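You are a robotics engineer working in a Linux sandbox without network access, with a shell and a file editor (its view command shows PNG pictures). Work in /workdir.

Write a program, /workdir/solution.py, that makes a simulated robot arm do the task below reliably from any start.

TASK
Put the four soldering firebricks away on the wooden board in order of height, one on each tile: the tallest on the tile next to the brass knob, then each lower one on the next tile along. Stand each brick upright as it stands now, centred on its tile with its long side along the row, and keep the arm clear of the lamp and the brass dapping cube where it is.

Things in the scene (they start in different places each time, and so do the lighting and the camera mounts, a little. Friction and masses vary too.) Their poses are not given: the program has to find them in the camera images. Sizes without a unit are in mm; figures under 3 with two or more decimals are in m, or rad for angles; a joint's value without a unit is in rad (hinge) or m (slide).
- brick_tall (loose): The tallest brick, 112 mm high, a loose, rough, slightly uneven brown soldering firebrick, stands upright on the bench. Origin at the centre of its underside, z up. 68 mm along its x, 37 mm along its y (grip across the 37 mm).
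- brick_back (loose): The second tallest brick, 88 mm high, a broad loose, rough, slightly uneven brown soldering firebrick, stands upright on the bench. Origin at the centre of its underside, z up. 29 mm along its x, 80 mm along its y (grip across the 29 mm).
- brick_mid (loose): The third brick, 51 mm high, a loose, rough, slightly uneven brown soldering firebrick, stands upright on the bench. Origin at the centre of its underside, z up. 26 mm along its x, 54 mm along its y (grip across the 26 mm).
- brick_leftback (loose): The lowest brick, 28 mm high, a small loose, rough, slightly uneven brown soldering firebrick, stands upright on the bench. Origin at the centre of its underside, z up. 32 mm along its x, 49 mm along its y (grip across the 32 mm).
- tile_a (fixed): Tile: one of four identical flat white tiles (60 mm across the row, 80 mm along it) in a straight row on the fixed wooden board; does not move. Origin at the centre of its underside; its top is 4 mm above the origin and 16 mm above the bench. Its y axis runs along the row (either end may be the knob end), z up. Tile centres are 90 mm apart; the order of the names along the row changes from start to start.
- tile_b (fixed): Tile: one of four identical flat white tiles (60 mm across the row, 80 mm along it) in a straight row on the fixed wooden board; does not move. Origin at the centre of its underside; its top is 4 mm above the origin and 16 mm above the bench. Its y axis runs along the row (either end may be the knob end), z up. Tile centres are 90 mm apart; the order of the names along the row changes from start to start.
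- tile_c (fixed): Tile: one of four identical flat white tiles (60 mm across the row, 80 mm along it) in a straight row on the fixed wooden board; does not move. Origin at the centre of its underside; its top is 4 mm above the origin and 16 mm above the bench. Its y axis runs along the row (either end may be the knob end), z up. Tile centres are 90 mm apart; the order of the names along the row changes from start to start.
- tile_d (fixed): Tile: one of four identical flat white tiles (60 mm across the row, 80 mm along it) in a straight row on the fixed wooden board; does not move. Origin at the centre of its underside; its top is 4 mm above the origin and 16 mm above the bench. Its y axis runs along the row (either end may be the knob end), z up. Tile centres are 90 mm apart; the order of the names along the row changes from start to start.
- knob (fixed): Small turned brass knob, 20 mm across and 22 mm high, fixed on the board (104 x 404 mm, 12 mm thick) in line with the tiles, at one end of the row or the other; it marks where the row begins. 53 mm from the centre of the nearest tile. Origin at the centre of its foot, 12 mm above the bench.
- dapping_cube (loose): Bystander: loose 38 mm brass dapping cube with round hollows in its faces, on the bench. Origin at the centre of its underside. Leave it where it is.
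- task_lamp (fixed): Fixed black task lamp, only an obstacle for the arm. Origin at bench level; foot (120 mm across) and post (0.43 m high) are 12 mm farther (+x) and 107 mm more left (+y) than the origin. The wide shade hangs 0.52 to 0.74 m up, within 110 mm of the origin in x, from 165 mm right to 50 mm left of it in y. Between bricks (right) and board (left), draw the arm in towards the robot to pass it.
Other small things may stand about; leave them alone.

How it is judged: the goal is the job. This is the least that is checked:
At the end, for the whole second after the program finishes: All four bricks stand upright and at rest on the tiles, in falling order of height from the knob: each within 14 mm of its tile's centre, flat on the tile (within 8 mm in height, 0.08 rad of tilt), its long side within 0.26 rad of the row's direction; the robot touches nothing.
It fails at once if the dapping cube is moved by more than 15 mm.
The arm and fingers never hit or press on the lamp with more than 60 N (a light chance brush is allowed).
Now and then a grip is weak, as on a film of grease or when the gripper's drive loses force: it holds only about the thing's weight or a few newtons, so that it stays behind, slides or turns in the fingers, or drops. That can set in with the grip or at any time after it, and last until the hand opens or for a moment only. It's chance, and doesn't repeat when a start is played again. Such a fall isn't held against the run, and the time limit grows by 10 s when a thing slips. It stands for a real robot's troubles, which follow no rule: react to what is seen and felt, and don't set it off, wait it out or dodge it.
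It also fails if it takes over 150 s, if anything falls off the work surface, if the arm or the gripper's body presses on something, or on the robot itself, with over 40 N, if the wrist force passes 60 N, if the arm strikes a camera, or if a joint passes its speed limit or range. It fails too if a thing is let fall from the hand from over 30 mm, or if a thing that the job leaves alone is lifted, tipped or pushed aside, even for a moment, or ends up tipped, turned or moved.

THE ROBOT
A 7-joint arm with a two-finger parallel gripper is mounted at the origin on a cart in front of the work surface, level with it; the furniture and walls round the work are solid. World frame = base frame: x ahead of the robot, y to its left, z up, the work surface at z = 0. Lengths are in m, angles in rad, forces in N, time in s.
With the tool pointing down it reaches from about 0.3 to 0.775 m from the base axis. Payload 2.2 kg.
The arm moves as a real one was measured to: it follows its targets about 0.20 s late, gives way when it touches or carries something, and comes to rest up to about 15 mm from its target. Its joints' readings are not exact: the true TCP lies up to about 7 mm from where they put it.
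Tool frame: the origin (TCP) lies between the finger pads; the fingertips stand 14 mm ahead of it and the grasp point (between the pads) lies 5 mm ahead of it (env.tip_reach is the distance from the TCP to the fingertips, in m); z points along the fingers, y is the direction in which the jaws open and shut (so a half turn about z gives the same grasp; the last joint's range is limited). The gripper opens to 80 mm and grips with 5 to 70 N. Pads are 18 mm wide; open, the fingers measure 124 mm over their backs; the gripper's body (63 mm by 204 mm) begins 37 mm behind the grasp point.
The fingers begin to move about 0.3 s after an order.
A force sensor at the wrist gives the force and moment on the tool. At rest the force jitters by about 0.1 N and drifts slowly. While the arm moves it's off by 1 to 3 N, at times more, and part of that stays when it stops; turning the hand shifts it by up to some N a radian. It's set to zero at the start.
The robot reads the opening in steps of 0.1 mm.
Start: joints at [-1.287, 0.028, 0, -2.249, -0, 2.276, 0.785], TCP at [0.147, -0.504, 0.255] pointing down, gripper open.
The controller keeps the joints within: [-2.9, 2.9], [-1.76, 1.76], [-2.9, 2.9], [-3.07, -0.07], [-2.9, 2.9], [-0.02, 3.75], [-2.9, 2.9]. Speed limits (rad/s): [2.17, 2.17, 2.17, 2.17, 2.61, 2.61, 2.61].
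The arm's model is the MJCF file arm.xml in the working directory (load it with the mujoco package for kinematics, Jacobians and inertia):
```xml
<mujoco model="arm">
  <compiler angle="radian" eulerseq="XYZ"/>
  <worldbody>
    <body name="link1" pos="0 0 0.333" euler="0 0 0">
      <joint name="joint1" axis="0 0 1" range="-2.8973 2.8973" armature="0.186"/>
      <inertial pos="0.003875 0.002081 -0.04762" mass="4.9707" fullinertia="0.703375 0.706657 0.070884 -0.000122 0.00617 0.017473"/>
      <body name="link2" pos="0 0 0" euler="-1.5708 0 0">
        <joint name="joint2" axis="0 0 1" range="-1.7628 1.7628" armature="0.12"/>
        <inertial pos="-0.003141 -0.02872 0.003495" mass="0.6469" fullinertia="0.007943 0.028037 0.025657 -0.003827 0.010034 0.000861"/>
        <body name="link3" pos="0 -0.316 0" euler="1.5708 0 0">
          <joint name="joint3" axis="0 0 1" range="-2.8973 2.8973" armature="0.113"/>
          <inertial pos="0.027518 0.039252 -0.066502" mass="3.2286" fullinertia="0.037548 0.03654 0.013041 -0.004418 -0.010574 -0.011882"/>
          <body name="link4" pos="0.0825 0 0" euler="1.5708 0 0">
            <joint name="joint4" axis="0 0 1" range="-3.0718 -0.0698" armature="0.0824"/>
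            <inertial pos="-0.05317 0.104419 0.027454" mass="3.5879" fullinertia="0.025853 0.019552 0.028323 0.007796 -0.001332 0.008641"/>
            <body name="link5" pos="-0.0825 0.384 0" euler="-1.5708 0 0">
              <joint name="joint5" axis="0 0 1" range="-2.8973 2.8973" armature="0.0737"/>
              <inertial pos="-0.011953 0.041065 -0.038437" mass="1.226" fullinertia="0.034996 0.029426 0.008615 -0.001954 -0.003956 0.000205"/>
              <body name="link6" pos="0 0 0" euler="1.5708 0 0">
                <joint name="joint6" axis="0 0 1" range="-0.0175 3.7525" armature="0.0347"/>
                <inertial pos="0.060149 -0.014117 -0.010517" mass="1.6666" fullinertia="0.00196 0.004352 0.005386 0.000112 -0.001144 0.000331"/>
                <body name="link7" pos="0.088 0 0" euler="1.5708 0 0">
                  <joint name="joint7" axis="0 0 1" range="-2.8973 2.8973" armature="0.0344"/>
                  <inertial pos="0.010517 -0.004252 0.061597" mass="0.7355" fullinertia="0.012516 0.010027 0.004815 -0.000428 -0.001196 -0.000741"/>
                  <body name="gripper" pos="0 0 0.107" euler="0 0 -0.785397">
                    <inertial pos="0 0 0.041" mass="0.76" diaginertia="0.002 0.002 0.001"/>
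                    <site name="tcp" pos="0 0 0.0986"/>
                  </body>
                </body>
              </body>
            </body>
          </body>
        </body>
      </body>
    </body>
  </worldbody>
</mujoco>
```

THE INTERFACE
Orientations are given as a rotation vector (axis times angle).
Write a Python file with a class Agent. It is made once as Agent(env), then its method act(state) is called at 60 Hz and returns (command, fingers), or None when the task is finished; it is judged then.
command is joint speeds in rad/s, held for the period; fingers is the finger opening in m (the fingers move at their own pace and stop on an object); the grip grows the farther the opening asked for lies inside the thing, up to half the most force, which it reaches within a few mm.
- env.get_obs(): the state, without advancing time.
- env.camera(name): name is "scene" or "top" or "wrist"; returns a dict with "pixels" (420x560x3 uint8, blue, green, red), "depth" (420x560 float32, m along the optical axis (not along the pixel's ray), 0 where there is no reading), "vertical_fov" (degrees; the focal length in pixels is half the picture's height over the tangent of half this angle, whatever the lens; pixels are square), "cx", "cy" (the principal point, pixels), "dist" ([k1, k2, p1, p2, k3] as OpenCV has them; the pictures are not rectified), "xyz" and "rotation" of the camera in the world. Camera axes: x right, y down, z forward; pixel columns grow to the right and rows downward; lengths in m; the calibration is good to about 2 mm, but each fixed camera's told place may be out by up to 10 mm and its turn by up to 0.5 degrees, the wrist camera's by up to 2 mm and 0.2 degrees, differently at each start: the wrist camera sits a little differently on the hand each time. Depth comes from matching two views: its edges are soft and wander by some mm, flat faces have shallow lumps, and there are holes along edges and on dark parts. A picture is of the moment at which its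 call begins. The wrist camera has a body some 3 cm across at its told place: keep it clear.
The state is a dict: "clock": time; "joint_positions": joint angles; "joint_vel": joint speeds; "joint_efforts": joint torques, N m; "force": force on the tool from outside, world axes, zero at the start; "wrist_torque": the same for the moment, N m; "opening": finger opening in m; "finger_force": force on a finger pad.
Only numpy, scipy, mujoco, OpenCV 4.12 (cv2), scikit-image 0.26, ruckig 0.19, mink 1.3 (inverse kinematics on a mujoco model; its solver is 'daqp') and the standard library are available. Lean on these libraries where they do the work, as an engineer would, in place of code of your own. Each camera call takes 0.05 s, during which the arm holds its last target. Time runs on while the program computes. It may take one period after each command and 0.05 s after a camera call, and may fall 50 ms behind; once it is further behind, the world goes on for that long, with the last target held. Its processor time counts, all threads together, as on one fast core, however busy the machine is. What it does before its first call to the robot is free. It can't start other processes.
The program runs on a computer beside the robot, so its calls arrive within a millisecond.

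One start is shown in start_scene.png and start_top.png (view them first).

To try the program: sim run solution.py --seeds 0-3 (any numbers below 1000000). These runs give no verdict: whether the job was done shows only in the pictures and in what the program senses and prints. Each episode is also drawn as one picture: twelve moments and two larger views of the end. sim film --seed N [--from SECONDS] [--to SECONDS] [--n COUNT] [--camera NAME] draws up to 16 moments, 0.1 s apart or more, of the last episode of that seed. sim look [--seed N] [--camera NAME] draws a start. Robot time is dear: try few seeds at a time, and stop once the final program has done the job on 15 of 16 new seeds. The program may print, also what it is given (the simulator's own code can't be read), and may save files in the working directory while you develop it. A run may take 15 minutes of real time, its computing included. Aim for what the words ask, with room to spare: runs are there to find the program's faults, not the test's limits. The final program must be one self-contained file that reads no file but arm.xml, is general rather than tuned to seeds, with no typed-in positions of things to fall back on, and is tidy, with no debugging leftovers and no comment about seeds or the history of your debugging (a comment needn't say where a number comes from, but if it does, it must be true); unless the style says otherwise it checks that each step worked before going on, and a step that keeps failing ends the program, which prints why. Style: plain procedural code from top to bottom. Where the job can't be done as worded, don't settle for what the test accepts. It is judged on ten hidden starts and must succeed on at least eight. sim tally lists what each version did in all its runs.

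```bash
cd /workdir; ls -la; sim --help; nproc; which python python3; python3 -c "import mujoco,cv2,mink,ruckig;print(mujoco.__version__)"
```

View /workdir/start_scene.png

View /workdir/start_top.png

```text
total 696
drwxr-xr-x  3 agent agent   4096 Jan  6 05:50 .
drwxr-xr-x 23 root  root    4096 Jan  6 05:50 ..
-rw-r--r--  1 agent agent   2541 Jan  1  1970 arm.xml
drwxr-xr-x  2 agent agent   4096 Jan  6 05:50 pics
-rw-r--r--  1 agent agent 397205 Jan  1  1970 start_scene.png
-rw-r--r--  1 agent agent 295885 Jan  1  1970 start_top.png
usage: sim [-h] {run,look,film,tally} ...

positional arguments:
  {run,look,film,tally}

options:
  -h, --help            show this help message and exit
4
/bin/python
/bin/python3
3.10.0
```

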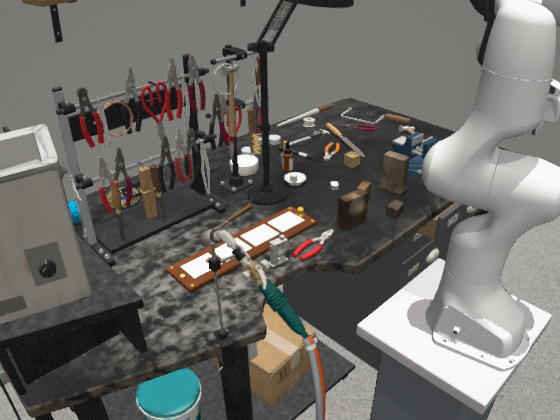

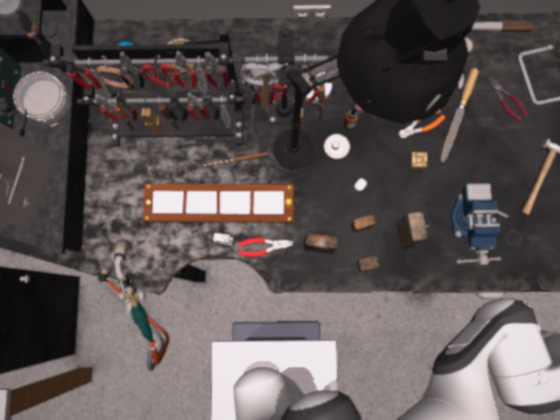

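```bash
cd /workdir; for c in run look film tally; do sim $c --help; done; for s in 1 2 3 4 5 6; do sim look --seed $s --camera top; done; ls pics
```

```text
usage: sim run [-h] [--seeds SEEDS] [--film] program

positional arguments:
  program

options:
  -h, --help     show this help message and exit
  --seeds SEEDS
  --film
usage: sim look [-h] [--seed SEED] [--camera CAMERA]

options:
  -h, --help       show this help message and exit
  --seed SEED
  --camera CAMERA
usage: sim film [-h] [--seed SEED] [--from START] [--to STOP] [--n N]
                [--camera CAMERA]

options:
  -h, --help       show this help message and exit
  --seed SEED
  --from START
  --to STOP
  --n N
  --camera CAMERA
usage: sim tally [-h] [program]

positional arguments:
  program

options:
  -h, --help  show this help message and exit
picture: /workdir/pics/look_1.png
picture: /workdir/pics/look_2.png
picture: /workdir/pics/look_3.png
picture: /workdir/pics/look_4.png
picture: /workdir/pics/look_5.png
picture: /workdir/pics/look_6.png
look_1.png
look_2.png
look_3.png
look_4.png
look_5.png
look_6.png
```

```bash
cd /workdir; python -c "
import cv2,numpy as np
im=[cv2.imread(f'pics/look_{i}.png') for i in range(1,7)]
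print(im[0].shape)
cv2.imwrite('m.png',np.vstack([np.hstack(im[:3]),np.hstack(im[3:])]))"
```

View /workdir/m.png

```text
(420, 560, 3)
```

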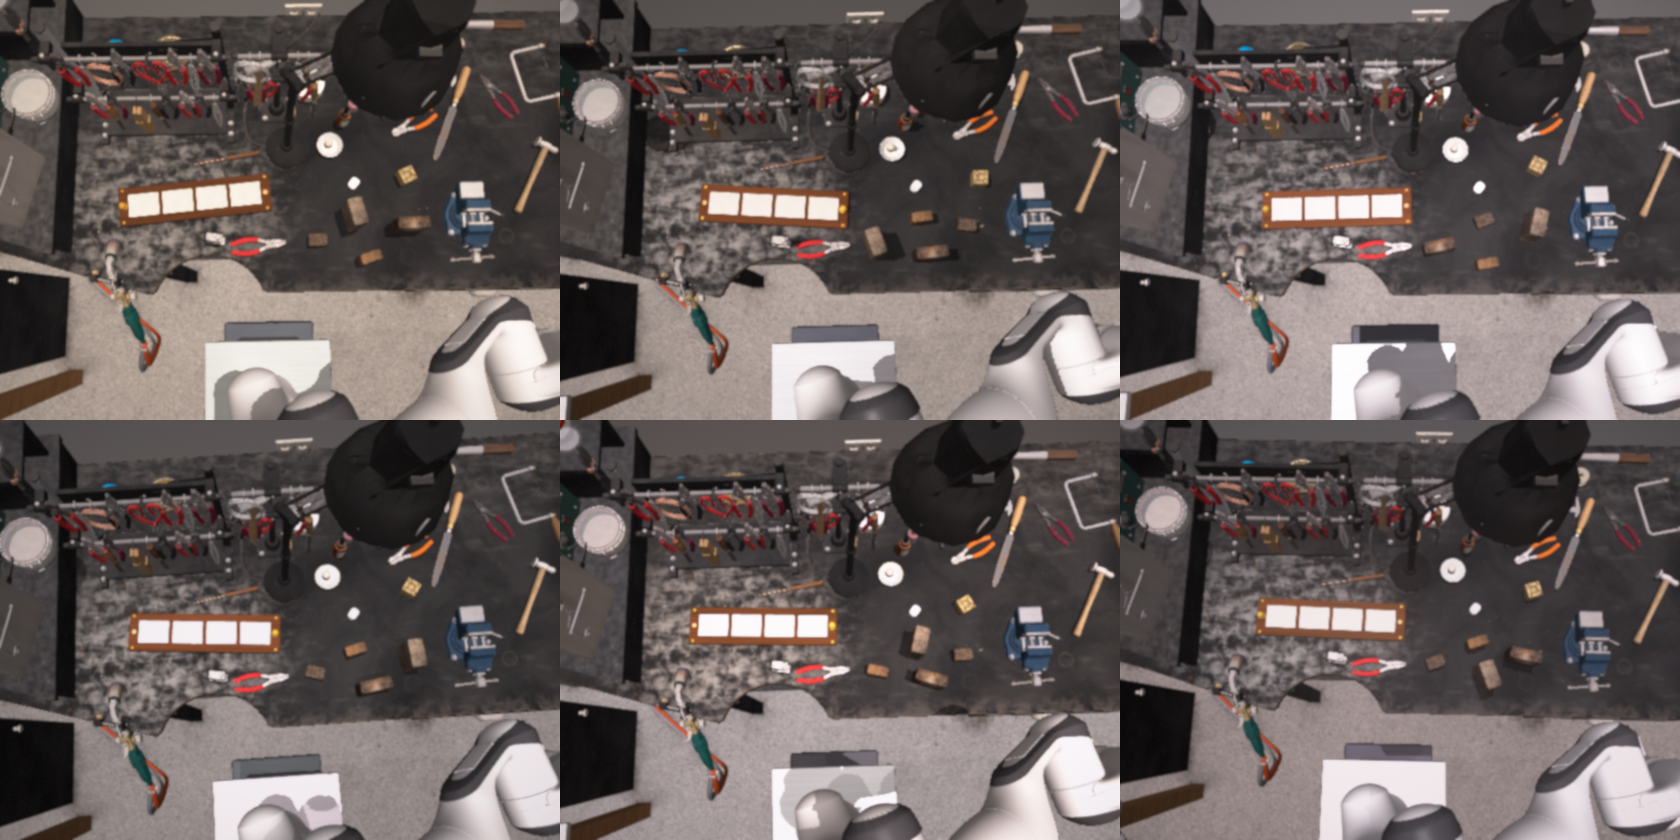

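```bash
cd /workdir; mkdir -p dev; cat > dev/dump0.py <<'E'
import pickle, numpy as np
class Agent:
    def __init__(s, env):
        s.env=env
        print([a for a in dir(env) if not a.startswith('_')], env.tip_reach)
    def act(s, st):
        print(st)
        d={n:s.env.camera(n) for n in ('top','scene','wrist')}
        for n in d: print(n,{k:v for k,v in d[n].items() if k not in('pixels','depth')})
        d['st']=st
        pickle.dump(d,open('dev/d0.pkl','wb'))
        return None
E
sim run dev/dump0.py --seeds 1; ls dev pics
```

```text
seed 1: ran (1.45 s)
  peaks (forces smoothed over 0.04 s; joint_speed as a share of its limit): {'wrist_N': 0.07, 'joint_speed': 0.0}
  printed:
    ['MotionError', 'camera', 'get_obs', 'tip_reach'] 0.0136
    {'clock': 0.0, 'joint_positions': array([-1.28709717e+00,  2.69738489e-02,  1.03018358e-04, -2.24971490e+00,
            4.66281950e-06,  2.27614498e+00,  7.85392956e-01]), 'joint_vel': array([-7.39580375e-04, -9.94986436e-05,  8.21104886e-04,  6.32415460e-04,
            3.46857954e-04,  8.39482356e-04,  8.16980644e-04]), 'joint_efforts': array([ -0.03892579, -29.0108651 ,   0.06976883,  21.02036358,
             0.51783914,   2.29946477,   0.09593192]), 'force': array([0., 0., 0.]), 'wrist_torque': array([ 0.00324829, -0.00743195,  0.00219882]), 'finger_force': 0.0, 'opening': 0.08053500000000001}
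    top {'vertical_fov': 45.2289269471937, 'cx': 273.90831127429726, 'cy': 211.15403443544656, 'dist': array([0.02081808, 0.        , 0.        , 0.        , 0.        ]), 'xyz': array([ 0.24441455, -0.00586442,  1.32473081]), 'rotation': array([-2.11092865,  2.15103222, -0.18937598])}
    scene {'vertical_fov': 45.713795267486354, 'cx': 287.94373154628187, 'cy': 208.9860475961036, 'dist': array([-0.17636586,  0.        ,  0.        ,  0.        ,  0.        ]), 'xyz': array([-0.26083062,  0.7574142 ,  0.72183891]), 'rotation': array([-0.95358352,  2.27189696, -1.24338567])}
    wrist {'vertical_fov': 49.26778896105607, 'cx': 282.9269171074881, 'cy': 206.9481266305059, 'dist': array([-0.14561073,  0.        ,  0.        ,  0.        ,  0.        ]), 'xyz': array([ 0.16202784, -0.57142565,  0.33296079]), 'rotation': array([ 0.43183048, -3.02212574, -0.50302009])}
1 run
dev:
d0.pkl
dump0.py

pics:
look_1.png
look_2.png
look_3.png
look_4.png
look_5.png
look_6.png
```

```bash
cd /workdir; cat > dev/lib.py <<'E'
import pickle,numpy as np,cv2,mujoco
from scipy.spatial.transform import Rotation as R
m=mujoco.MjModel.from_xml_path('/workdir/arm.xml');dd=mujoco.MjData(m)
def fk(q):
    dd.qpos[:]=q;mujoco.mj_kinematics(m,dd);return dd.site_xpos[0].copy(),dd.site_xmat[0].reshape(3,3).copy()
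def cloud(c):
    h,w=c['depth'].shape;f=h/2/np.tan(np.radians(c['vertical_fov'])/2)
    K=np.array([[f,0,c['cx']],[0,f,c['cy']],[0,0,1]])
    uv=np.stack(np.meshgrid(np.arange(w),np.arange(h)),-1).reshape(-1,1,2).astype(float)
    r=cv2.undistortPoints(uv,K,c['dist']).reshape(h,w,2)
    P=np.dstack([r,np.ones((h,w))])*c['depth'][...,None]
    P=P@R.from_rotvec(c['rotation']).as_matrix().T+c['xyz'];P[c['depth']==0]=np.nan
    return P
def zim(P,lo=-.01,hi=.13):
    z=P[...,2];im=cv2.applyColorMap(np.uint8(np.clip(np.nan_to_num((z-lo)/(hi-lo)),0,1)*255),cv2.COLORMAP_TURBO);im[np.isnan(z)]=0;return im
E
cd dev; python -c "
from lib import *
d=pickle.load(open('d0.pkl','rb'))
p,Rm=fk(d['st']['joint_positions']);print(p,Rm)
print(Rm.T@(d['wrist']['xyz']-p));print(Rm.T@R.from_rotvec(d['wrist']['rotation']).as_matrix())
cv2.imwrite('../m.png',np.vstack([np.hstack([d[n]['pixels'] for n in ('top','scene','wrist')]),np.hstack([zim(cloud(d[n])) for n in ('top','scene','wrist')])]))
H=np.full((500,800),-1.)
for n in ('top','scene'):
  P=cloud(d[n]).reshape(-1,3);P=P[~np.isnan(P[:,0])]
  i=((1.0-P[:,0])/.002).astype(int);j=((.8-P[:,1])/.002).astype(int);k=(i>=0)&(i<500)&(j>=0)&(j<800)
  np.maximum.at(H,(i[k],j[k]),P[k,2])
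H=cv2.dilate(H,np.ones((2,2)))
im=zim(np.dstack([H,H,np.where(H<-.1,np.nan,H)]),-.01,.4);im=cv2.resize(im,None,fx=2,fy=2,interpolation=0)
im[::100]=128;im[:,::100]=128
cv2.imwrite('../h.png',im)
"
```

View /workdir/m.png

View /workdir/h.png

```text
[ 0.14690601 -0.50364863  0.25469148] [[ 2.80008464e-01 -9.59997521e-01 -1.39132015e-04]
 [-9.59997377e-01 -2.80008498e-01  5.25838854e-04]
 [-5.43762143e-04 -1.36729602e-05 -9.99999852e-01]]
[ 0.06925744  0.00446015 -0.07830704]
[[ 2.41751307e-04 -9.46209240e-01 -3.23555274e-01]
 [ 9.99999321e-01 -1.40046880e-04  1.15672599e-03]
 [-1.13981773e-03 -3.23555334e-01  9.46208564e-01]]
```

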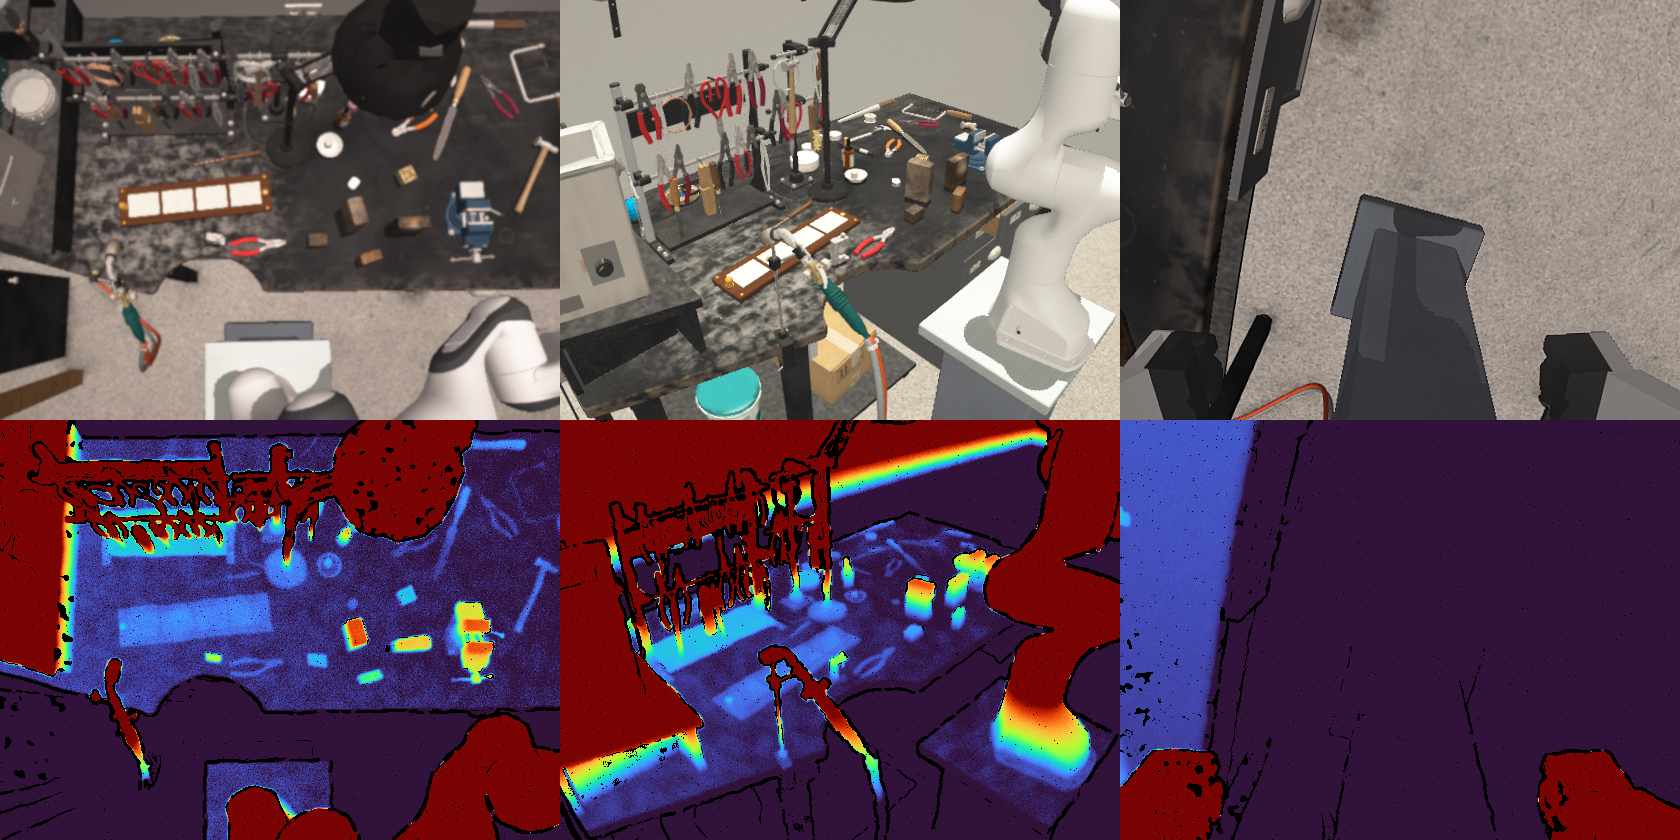

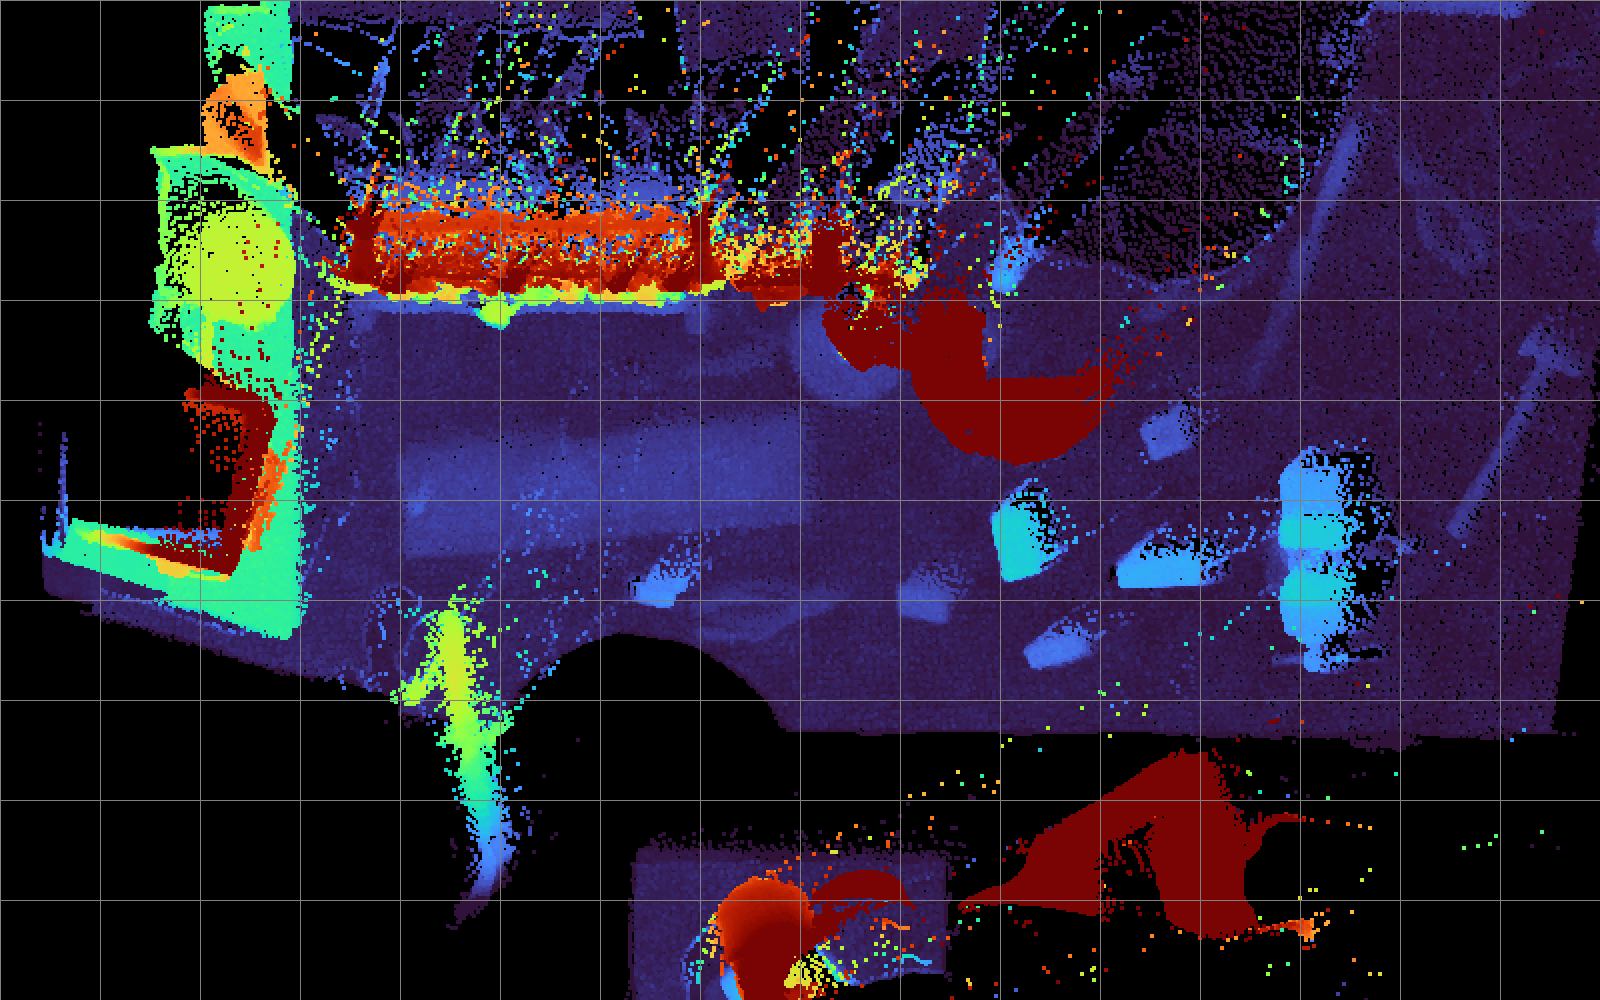

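```bash
cd /workdir; cat > dev/ex1.py <<'E'
import pickle, numpy as np, mujoco, mink, time
from scipy.spatial.transform import Rotation as R
m=mujoco.MjModel.from_xml_path('arm.xml')
cfg=mink.Configuration(m)
task=mink.FrameTask('tcp','site',1.,.5,lm_damping=1e-3)
post=mink.PostureTask(m,cost=np.array([0,0,.02,0,0,0,0]));post.set_target(np.zeros(7))
def down(y): return R.from_euler('z',y)*R.from_euler('x',np.pi)
def ik(p,r,q):
    cfg.update(q);task.set_target(mink.SE3.from_rotation_and_translation(mink.SO3.from_matrix(r.as_matrix()),np.array(p)))
    for _ in range(2): cfg.integrate_inplace(mink.solve_ik(cfg,[task,post],1.,'daqp',damping=1e-6),1.)
    return cfg.q.copy()
class Agent:
    def __init__(s, env):
        s.env=env;s.g=None;s.log=[];s.pics=[]
    def act(s, st):
        s.st=st
        if s.g is None: s.g=s.run();s.q=st['joint_positions'].copy()
        o=next(s.g,None)
        s.log.append((st,s.q.copy()))
        if o is None: pickle.dump((s.log,s.pics),open('dev/e1.pkl','wb'))
        return o
    def run(s):
        s.pics.append({n:s.env.camera(n) for n in ('top','scene','wrist')}|{'st':s.st})
        cur=np.array([.147,-.504,.255,-1.287]);f=.08
        for w,T,f in [([.40,-.27,.27,0],2,.08),([.40,-.27,.22,1.57],1.6,.08),([.42,-.05,.22,1.57],1.3,.08),([.48,.10,.2,1.57],1.2,.03),([.50,.22,.2,1.57],1.2,.0),([.50,.22,.10,1.57],1.2,.08),([.505,.22,.10,1.57],.3,.08),([.50,.22,.10,1.57],.3,.08),([.5,.15,.2,-1.57],2.8,.08)]:
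            w=np.array(w);n=int(T*60)
            for i in range(n+60):
                u=min(1,(i+1)/n);u=u**3*(10-15*u+6*u*u);x=cur+(w-cur)*u
                q=ik(x[:3],down(x[3]),s.q);v=(q-s.q)*60;s.q=q
                yield v,f
            cur=w
            s.pics.append({'st':s.st,'wrist':s.env.camera('wrist'),'q':s.q})
E
sim run dev/ex1.py --seeds 1; cd dev; python -c "
from lib import *
log,pics=pickle.load(open('e1.pkl','rb'))
np.set_printoptions(precision=4,suppress=True,linewidth=150)
for d in pics:
  p,Rm=fk(d['st']['joint_positions'])
  print(p,Rm.T@(d['wrist']['xyz']-p),R.from_matrix(Rm.T@R.from_rotvec(d['wrist']['rotation']).as_matrix()).as_rotvec(), d['st']['force'])
  if 'q' in d: print('   err',(p-fk(d['q'])[0])*1000,d['st']['joint_positions']-d['q'])
im=[d['wrist']['pixels'] for d in pics];z=[zim(cloud(d['wrist'])) for d in pics]
k=[1,2,4];k2=[5,6,9]
cv2.imwrite('../m.png',np.vstack([np.hstack([a[i] for i in kk]) for kk in (k,k2) for a in (im,z)]))
import matplotlib
"; ls ../pics
```

View /workdir/m.png

```text
seed 1: ran (22.92 s, 0.12 s of it while the program computed)
  peaks (forces smoothed over 0.04 s; joint_speed as a share of its limit): {'wrist_N': 1.24, 'joint_speed': 0.76}
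seed 1 drawn, picture: /workdir/pics/film_2_1.png
1 run
[ 0.1469 -0.5036  0.2547] [ 0.0693  0.0045 -0.0783] [-0.2595 -0.2576  1.5552] [0. 0. 0.]
[ 0.3981 -0.2668  0.2666] [ 0.0693  0.0045 -0.0783] [-0.2595 -0.2576  1.5552] [ 0.1753  0.7148 -0.0518]
   err [-1.9292  3.1899 -3.4024] [-0.0099 -0.0064  0.0135 -0.018   0.      0.0155  0.02  ]
[ 0.3996 -0.268   0.2216] [ 0.0692  0.0044 -0.0783] [-0.2595 -0.2577  1.5553] [-0.3311  0.9444  0.3466]
   err [-0.4041  1.9703  1.5877] [-0.0099 -0.0018  0.0129  0.0061 -0.     -0.0208  0.0196]
[ 0.4219 -0.0507  0.2176] [ 0.0693  0.0044 -0.0783] [-0.2595 -0.2577  1.5552] [-0.4988  0.8816  0.1349]
   err [ 1.913  -0.6895 -2.3689] [-0.0102  0.0189  0.0097  0.0179  0.     -0.0181 -0.0135]
[0.4739 0.0983 0.1998] [ 0.0692  0.0045 -0.0783] [-0.2595 -0.2577  1.5553] [-0.4598  1.11    0.1484]
   err [-6.0919 -1.67   -0.1639] [-0.0099 -0.0134  0.0091 -0.0156  0.     -0.0053 -0.0143]
[0.4963 0.2178 0.1989] [ 0.0693  0.0044 -0.0783] [-0.2595 -0.2577  1.5552] [-0.3796  0.7837  0.1556]
   err [-3.6668 -2.1928 -1.0885] [-0.01   -0.0133  0.0088 -0.0257 -0.      0.0247 -0.0146]
[0.4955 0.2177 0.0996] [ 0.0693  0.0045 -0.0783] [-0.2595 -0.2576  1.5552] [-0.3714  1.064   0.0873]
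   err [-4.5441 -2.3062 -0.4444] [-0.01   -0.0065  0.0087 -0.0086 -0.     -0.0114 -0.0145]
[0.4991 0.2177 0.1017] [ 0.0693  0.0044 -0.0783] [-0.2595 -0.2576  1.5552] [-0.4435  0.7905 -0.0662]
   err [-5.9315 -2.27    1.7476] [-0.0064 -0.0158  0.0064 -0.0184  0.     -0.0043 -0.0109]
[0.4991 0.2177 0.1018] [ 0.0693  0.0044 -0.0783] [-0.2595 -0.2577  1.5552] [-0.3493  0.7563  0.0503]
   err [-0.9226 -2.257   1.7597] [-0.01   -0.0061  0.0064 -0.0017  0.     -0.0114 -0.0145]
[0.5048 0.1524 0.1944] [ 0.0693  0.0045 -0.0783] [-0.2595 -0.2576  1.5552] [-0.0234 -0.0827  0.1404]
   err [ 4.7776  2.3944 -5.5637] [ 0.0022  0.0227 -0.0004  0.0129  0.      0.0131 -0.0127]
film_2_1.png
look_1.png
look_2.png
look_3.png
look_4.png
look_5.png
look_6.png
Traceback (most recent call last):
  File "<string>", line 12, in <module>
    import matplotlib
ModuleNotFoundError: No module named 'matplotlib'
```

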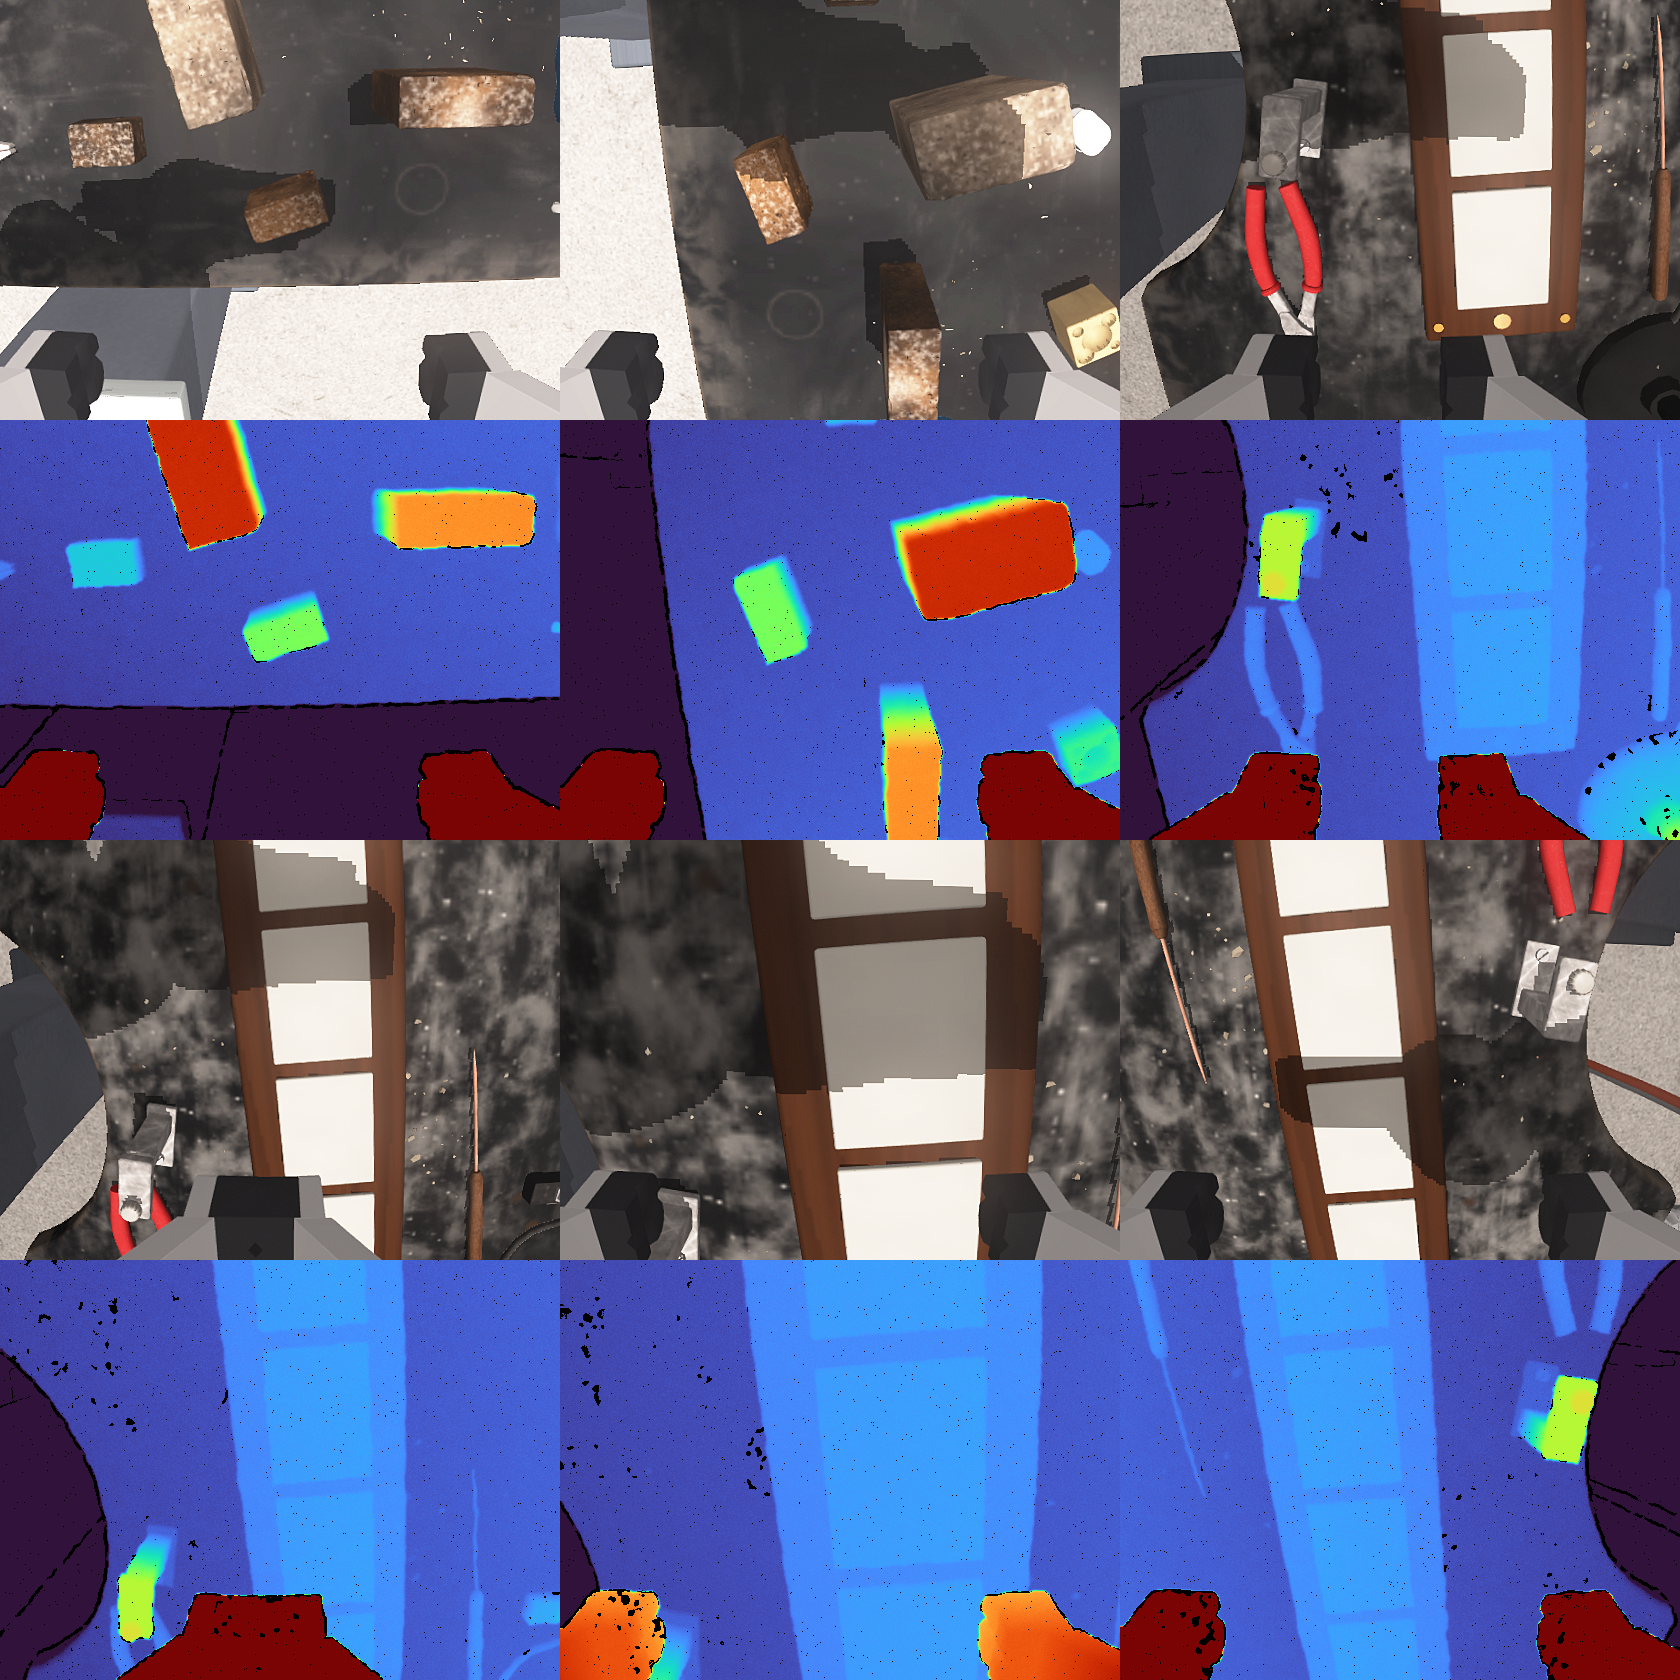

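```bash
cd /workdir/dev; cat >> lib.py <<'E'
def plot(t,rows,name,H=170,W=1600):
    out=[];cols=[(0,0,220),(0,150,0),(220,0,0),(0,0,0),(200,0,200),(0,160,200),(160,160,0)]
    for lab,Y in rows:
        Y=np.asarray(Y).reshape(len(t),-1);im=np.full((H,W,3),255,np.uint8);lo,hi=np.nanmin(Y),np.nanmax(Y)+1e-9
        X=(t-t[0])/(t[-1]-t[0])*(W-1)
        for s in range(int(t[0])+1,int(t[-1])+1):
            x=int((s-t[0])/(t[-1]-t[0])*(W-1));im[:,x]=225;cv2.putText(im,str(s),(x,H-3),0,.35,(90,90,90))
        if lo<0<hi: im[int(H-3-(0-lo)/(hi-lo)*(H-6))]=180
        for k in range(Y.shape[1]): cv2.polylines(im,[np.int32(np.c_[X,H-3-(Y[:,k]-lo)/(hi-lo)*(H-6)])],False,cols[k%7],1,cv2.LINE_AA)
        cv2.putText(im,f'{lab} [{lo:.4g},{hi:.4g}]',(4,14),0,.5,(0,0,0));im[-1]=0;out.append(im)
    cv2.imwrite(name,np.vstack(out))
E
python -c "
from lib import *
log,pics=pickle.load(open('e1.pkl','rb'))
t=np.array([l[0]['clock'] for l in log]);q=np.array([l[0]['joint_positions'] for l in log]);c=np.array([l[1] for l in log])
v=np.gradient(c,axis=0)*60
rows=[]
for j in range(7):
  best=None
  for L in range(2,20):
    cd=np.vstack([c[:1].repeat(L,0),c[:-L]]);vd=np.gradient(cd,axis=0)*60;k=abs(vd[:,j])>.03
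    if k.sum()<9: continue
    A=np.c_[np.sign(vd[k,j]),vd[k,j],np.gradient(vd[:,j])[k]*60];x,r,*_=np.linalg.lstsq(A,(cd-q)[k,j],rcond=None)
    if best is None or r[0]/k.sum()<best[0]: best=(r[0]/k.sum(),L,x)
  print(j,best)
  L=10;cd=np.vstack([c[:1].repeat(L,0),c[:-L]])
  rows.append((f'j{j}',np.c_[(cd-q)[:,j],v[:,j]*.05,np.array([l[0]['joint_vel'][j] for l in log])*.05]))
rows.append(('F',[l[0]['force'] for l in log]));rows.append(('open',[l[0]['opening'] for l in log]));rows.append(('ff',[l[0]['finger_force'] for l in log]))
plot(t,rows,'../m.png')
print(q[-10:]-q[-1])
"
```

View /workdir/m.png

View /workdir/pics/film_2_1.png

```text
0 (np.float64(2.387277281880307e-05), 19, array([ 0.00522295, -0.10694897, -0.00491194]))
1 (np.float64(0.00010229091327101923), 19, array([ 0.00640898, -0.01021875, -0.00756856]))
2 None
3 (np.float64(8.495599707412631e-05), 19, array([ 0.00447991,  0.0012997 , -0.01195618]))
4 None
5 (np.float64(4.841126920932136e-05), 19, array([ 0.01075375, -0.08261577, -0.01480018]))
6 (np.float64(4.637853849426182e-05), 18, array([ 0.0151791 , -0.08514496, -0.00959612]))
[[ 1.31651508e-05  1.52137230e-05  5.34895193e-05 -1.52304767e-05
  -2.72829806e-05  5.90135139e-05 -2.49966033e-05]
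 [ 8.25714599e-06  3.01163541e-05  1.16742238e-05 -2.87203437e-05
  -1.90230299e-05  3.47517106e-05 -3.71054138e-05]
 [ 5.82944366e-06  9.38096017e-06 -3.18560160e-06 -4.39651808e-06
  -2.12472288e-05  2.63465454e-05 -1.33592023e-05]
 [ 1.09228132e-05  3.04703236e-05  1.70128154e-05 -1.27020141e-05
  -2.50028022e-05  5.56351422e-05 -4.29411203e-05]
 [-3.77705005e-06  4.27162927e-05  1.58983403e-05  1.20836413e-06
  -1.67610549e-05  4.18918345e-05 -1.59220968e-05]
 [ 6.07387351e-06  1.64879971e-05 -5.55888672e-06 -2.27183516e-05
  -1.60261337e-05  2.83425823e-05 -6.91275684e-06]
 [ 7.12031096e-06  7.70887017e-06 -8.45545300e-07 -3.49723591e-05
  -1.59055257e-05  3.28593365e-05 -1.64321460e-05]
 [-2.15330994e-07  2.33260197e-05  8.38587021e-06 -3.27795063e-05
  -2.11494122e-05  1.69135133e-05 -3.00928590e-05]
 [-9.94311172e-06  6.37999396e-07  2.32870175e-05 -1.65855206e-05
  -1.32959516e-05  1.41301036e-05 -2.51512068e-05]
 [ 0.00000000e+00  0.00000000e+00  0.00000000e+00  0.00000000e+00
   0.00000000e+00  0.00000000e+00  0.00000000e+00]]
```

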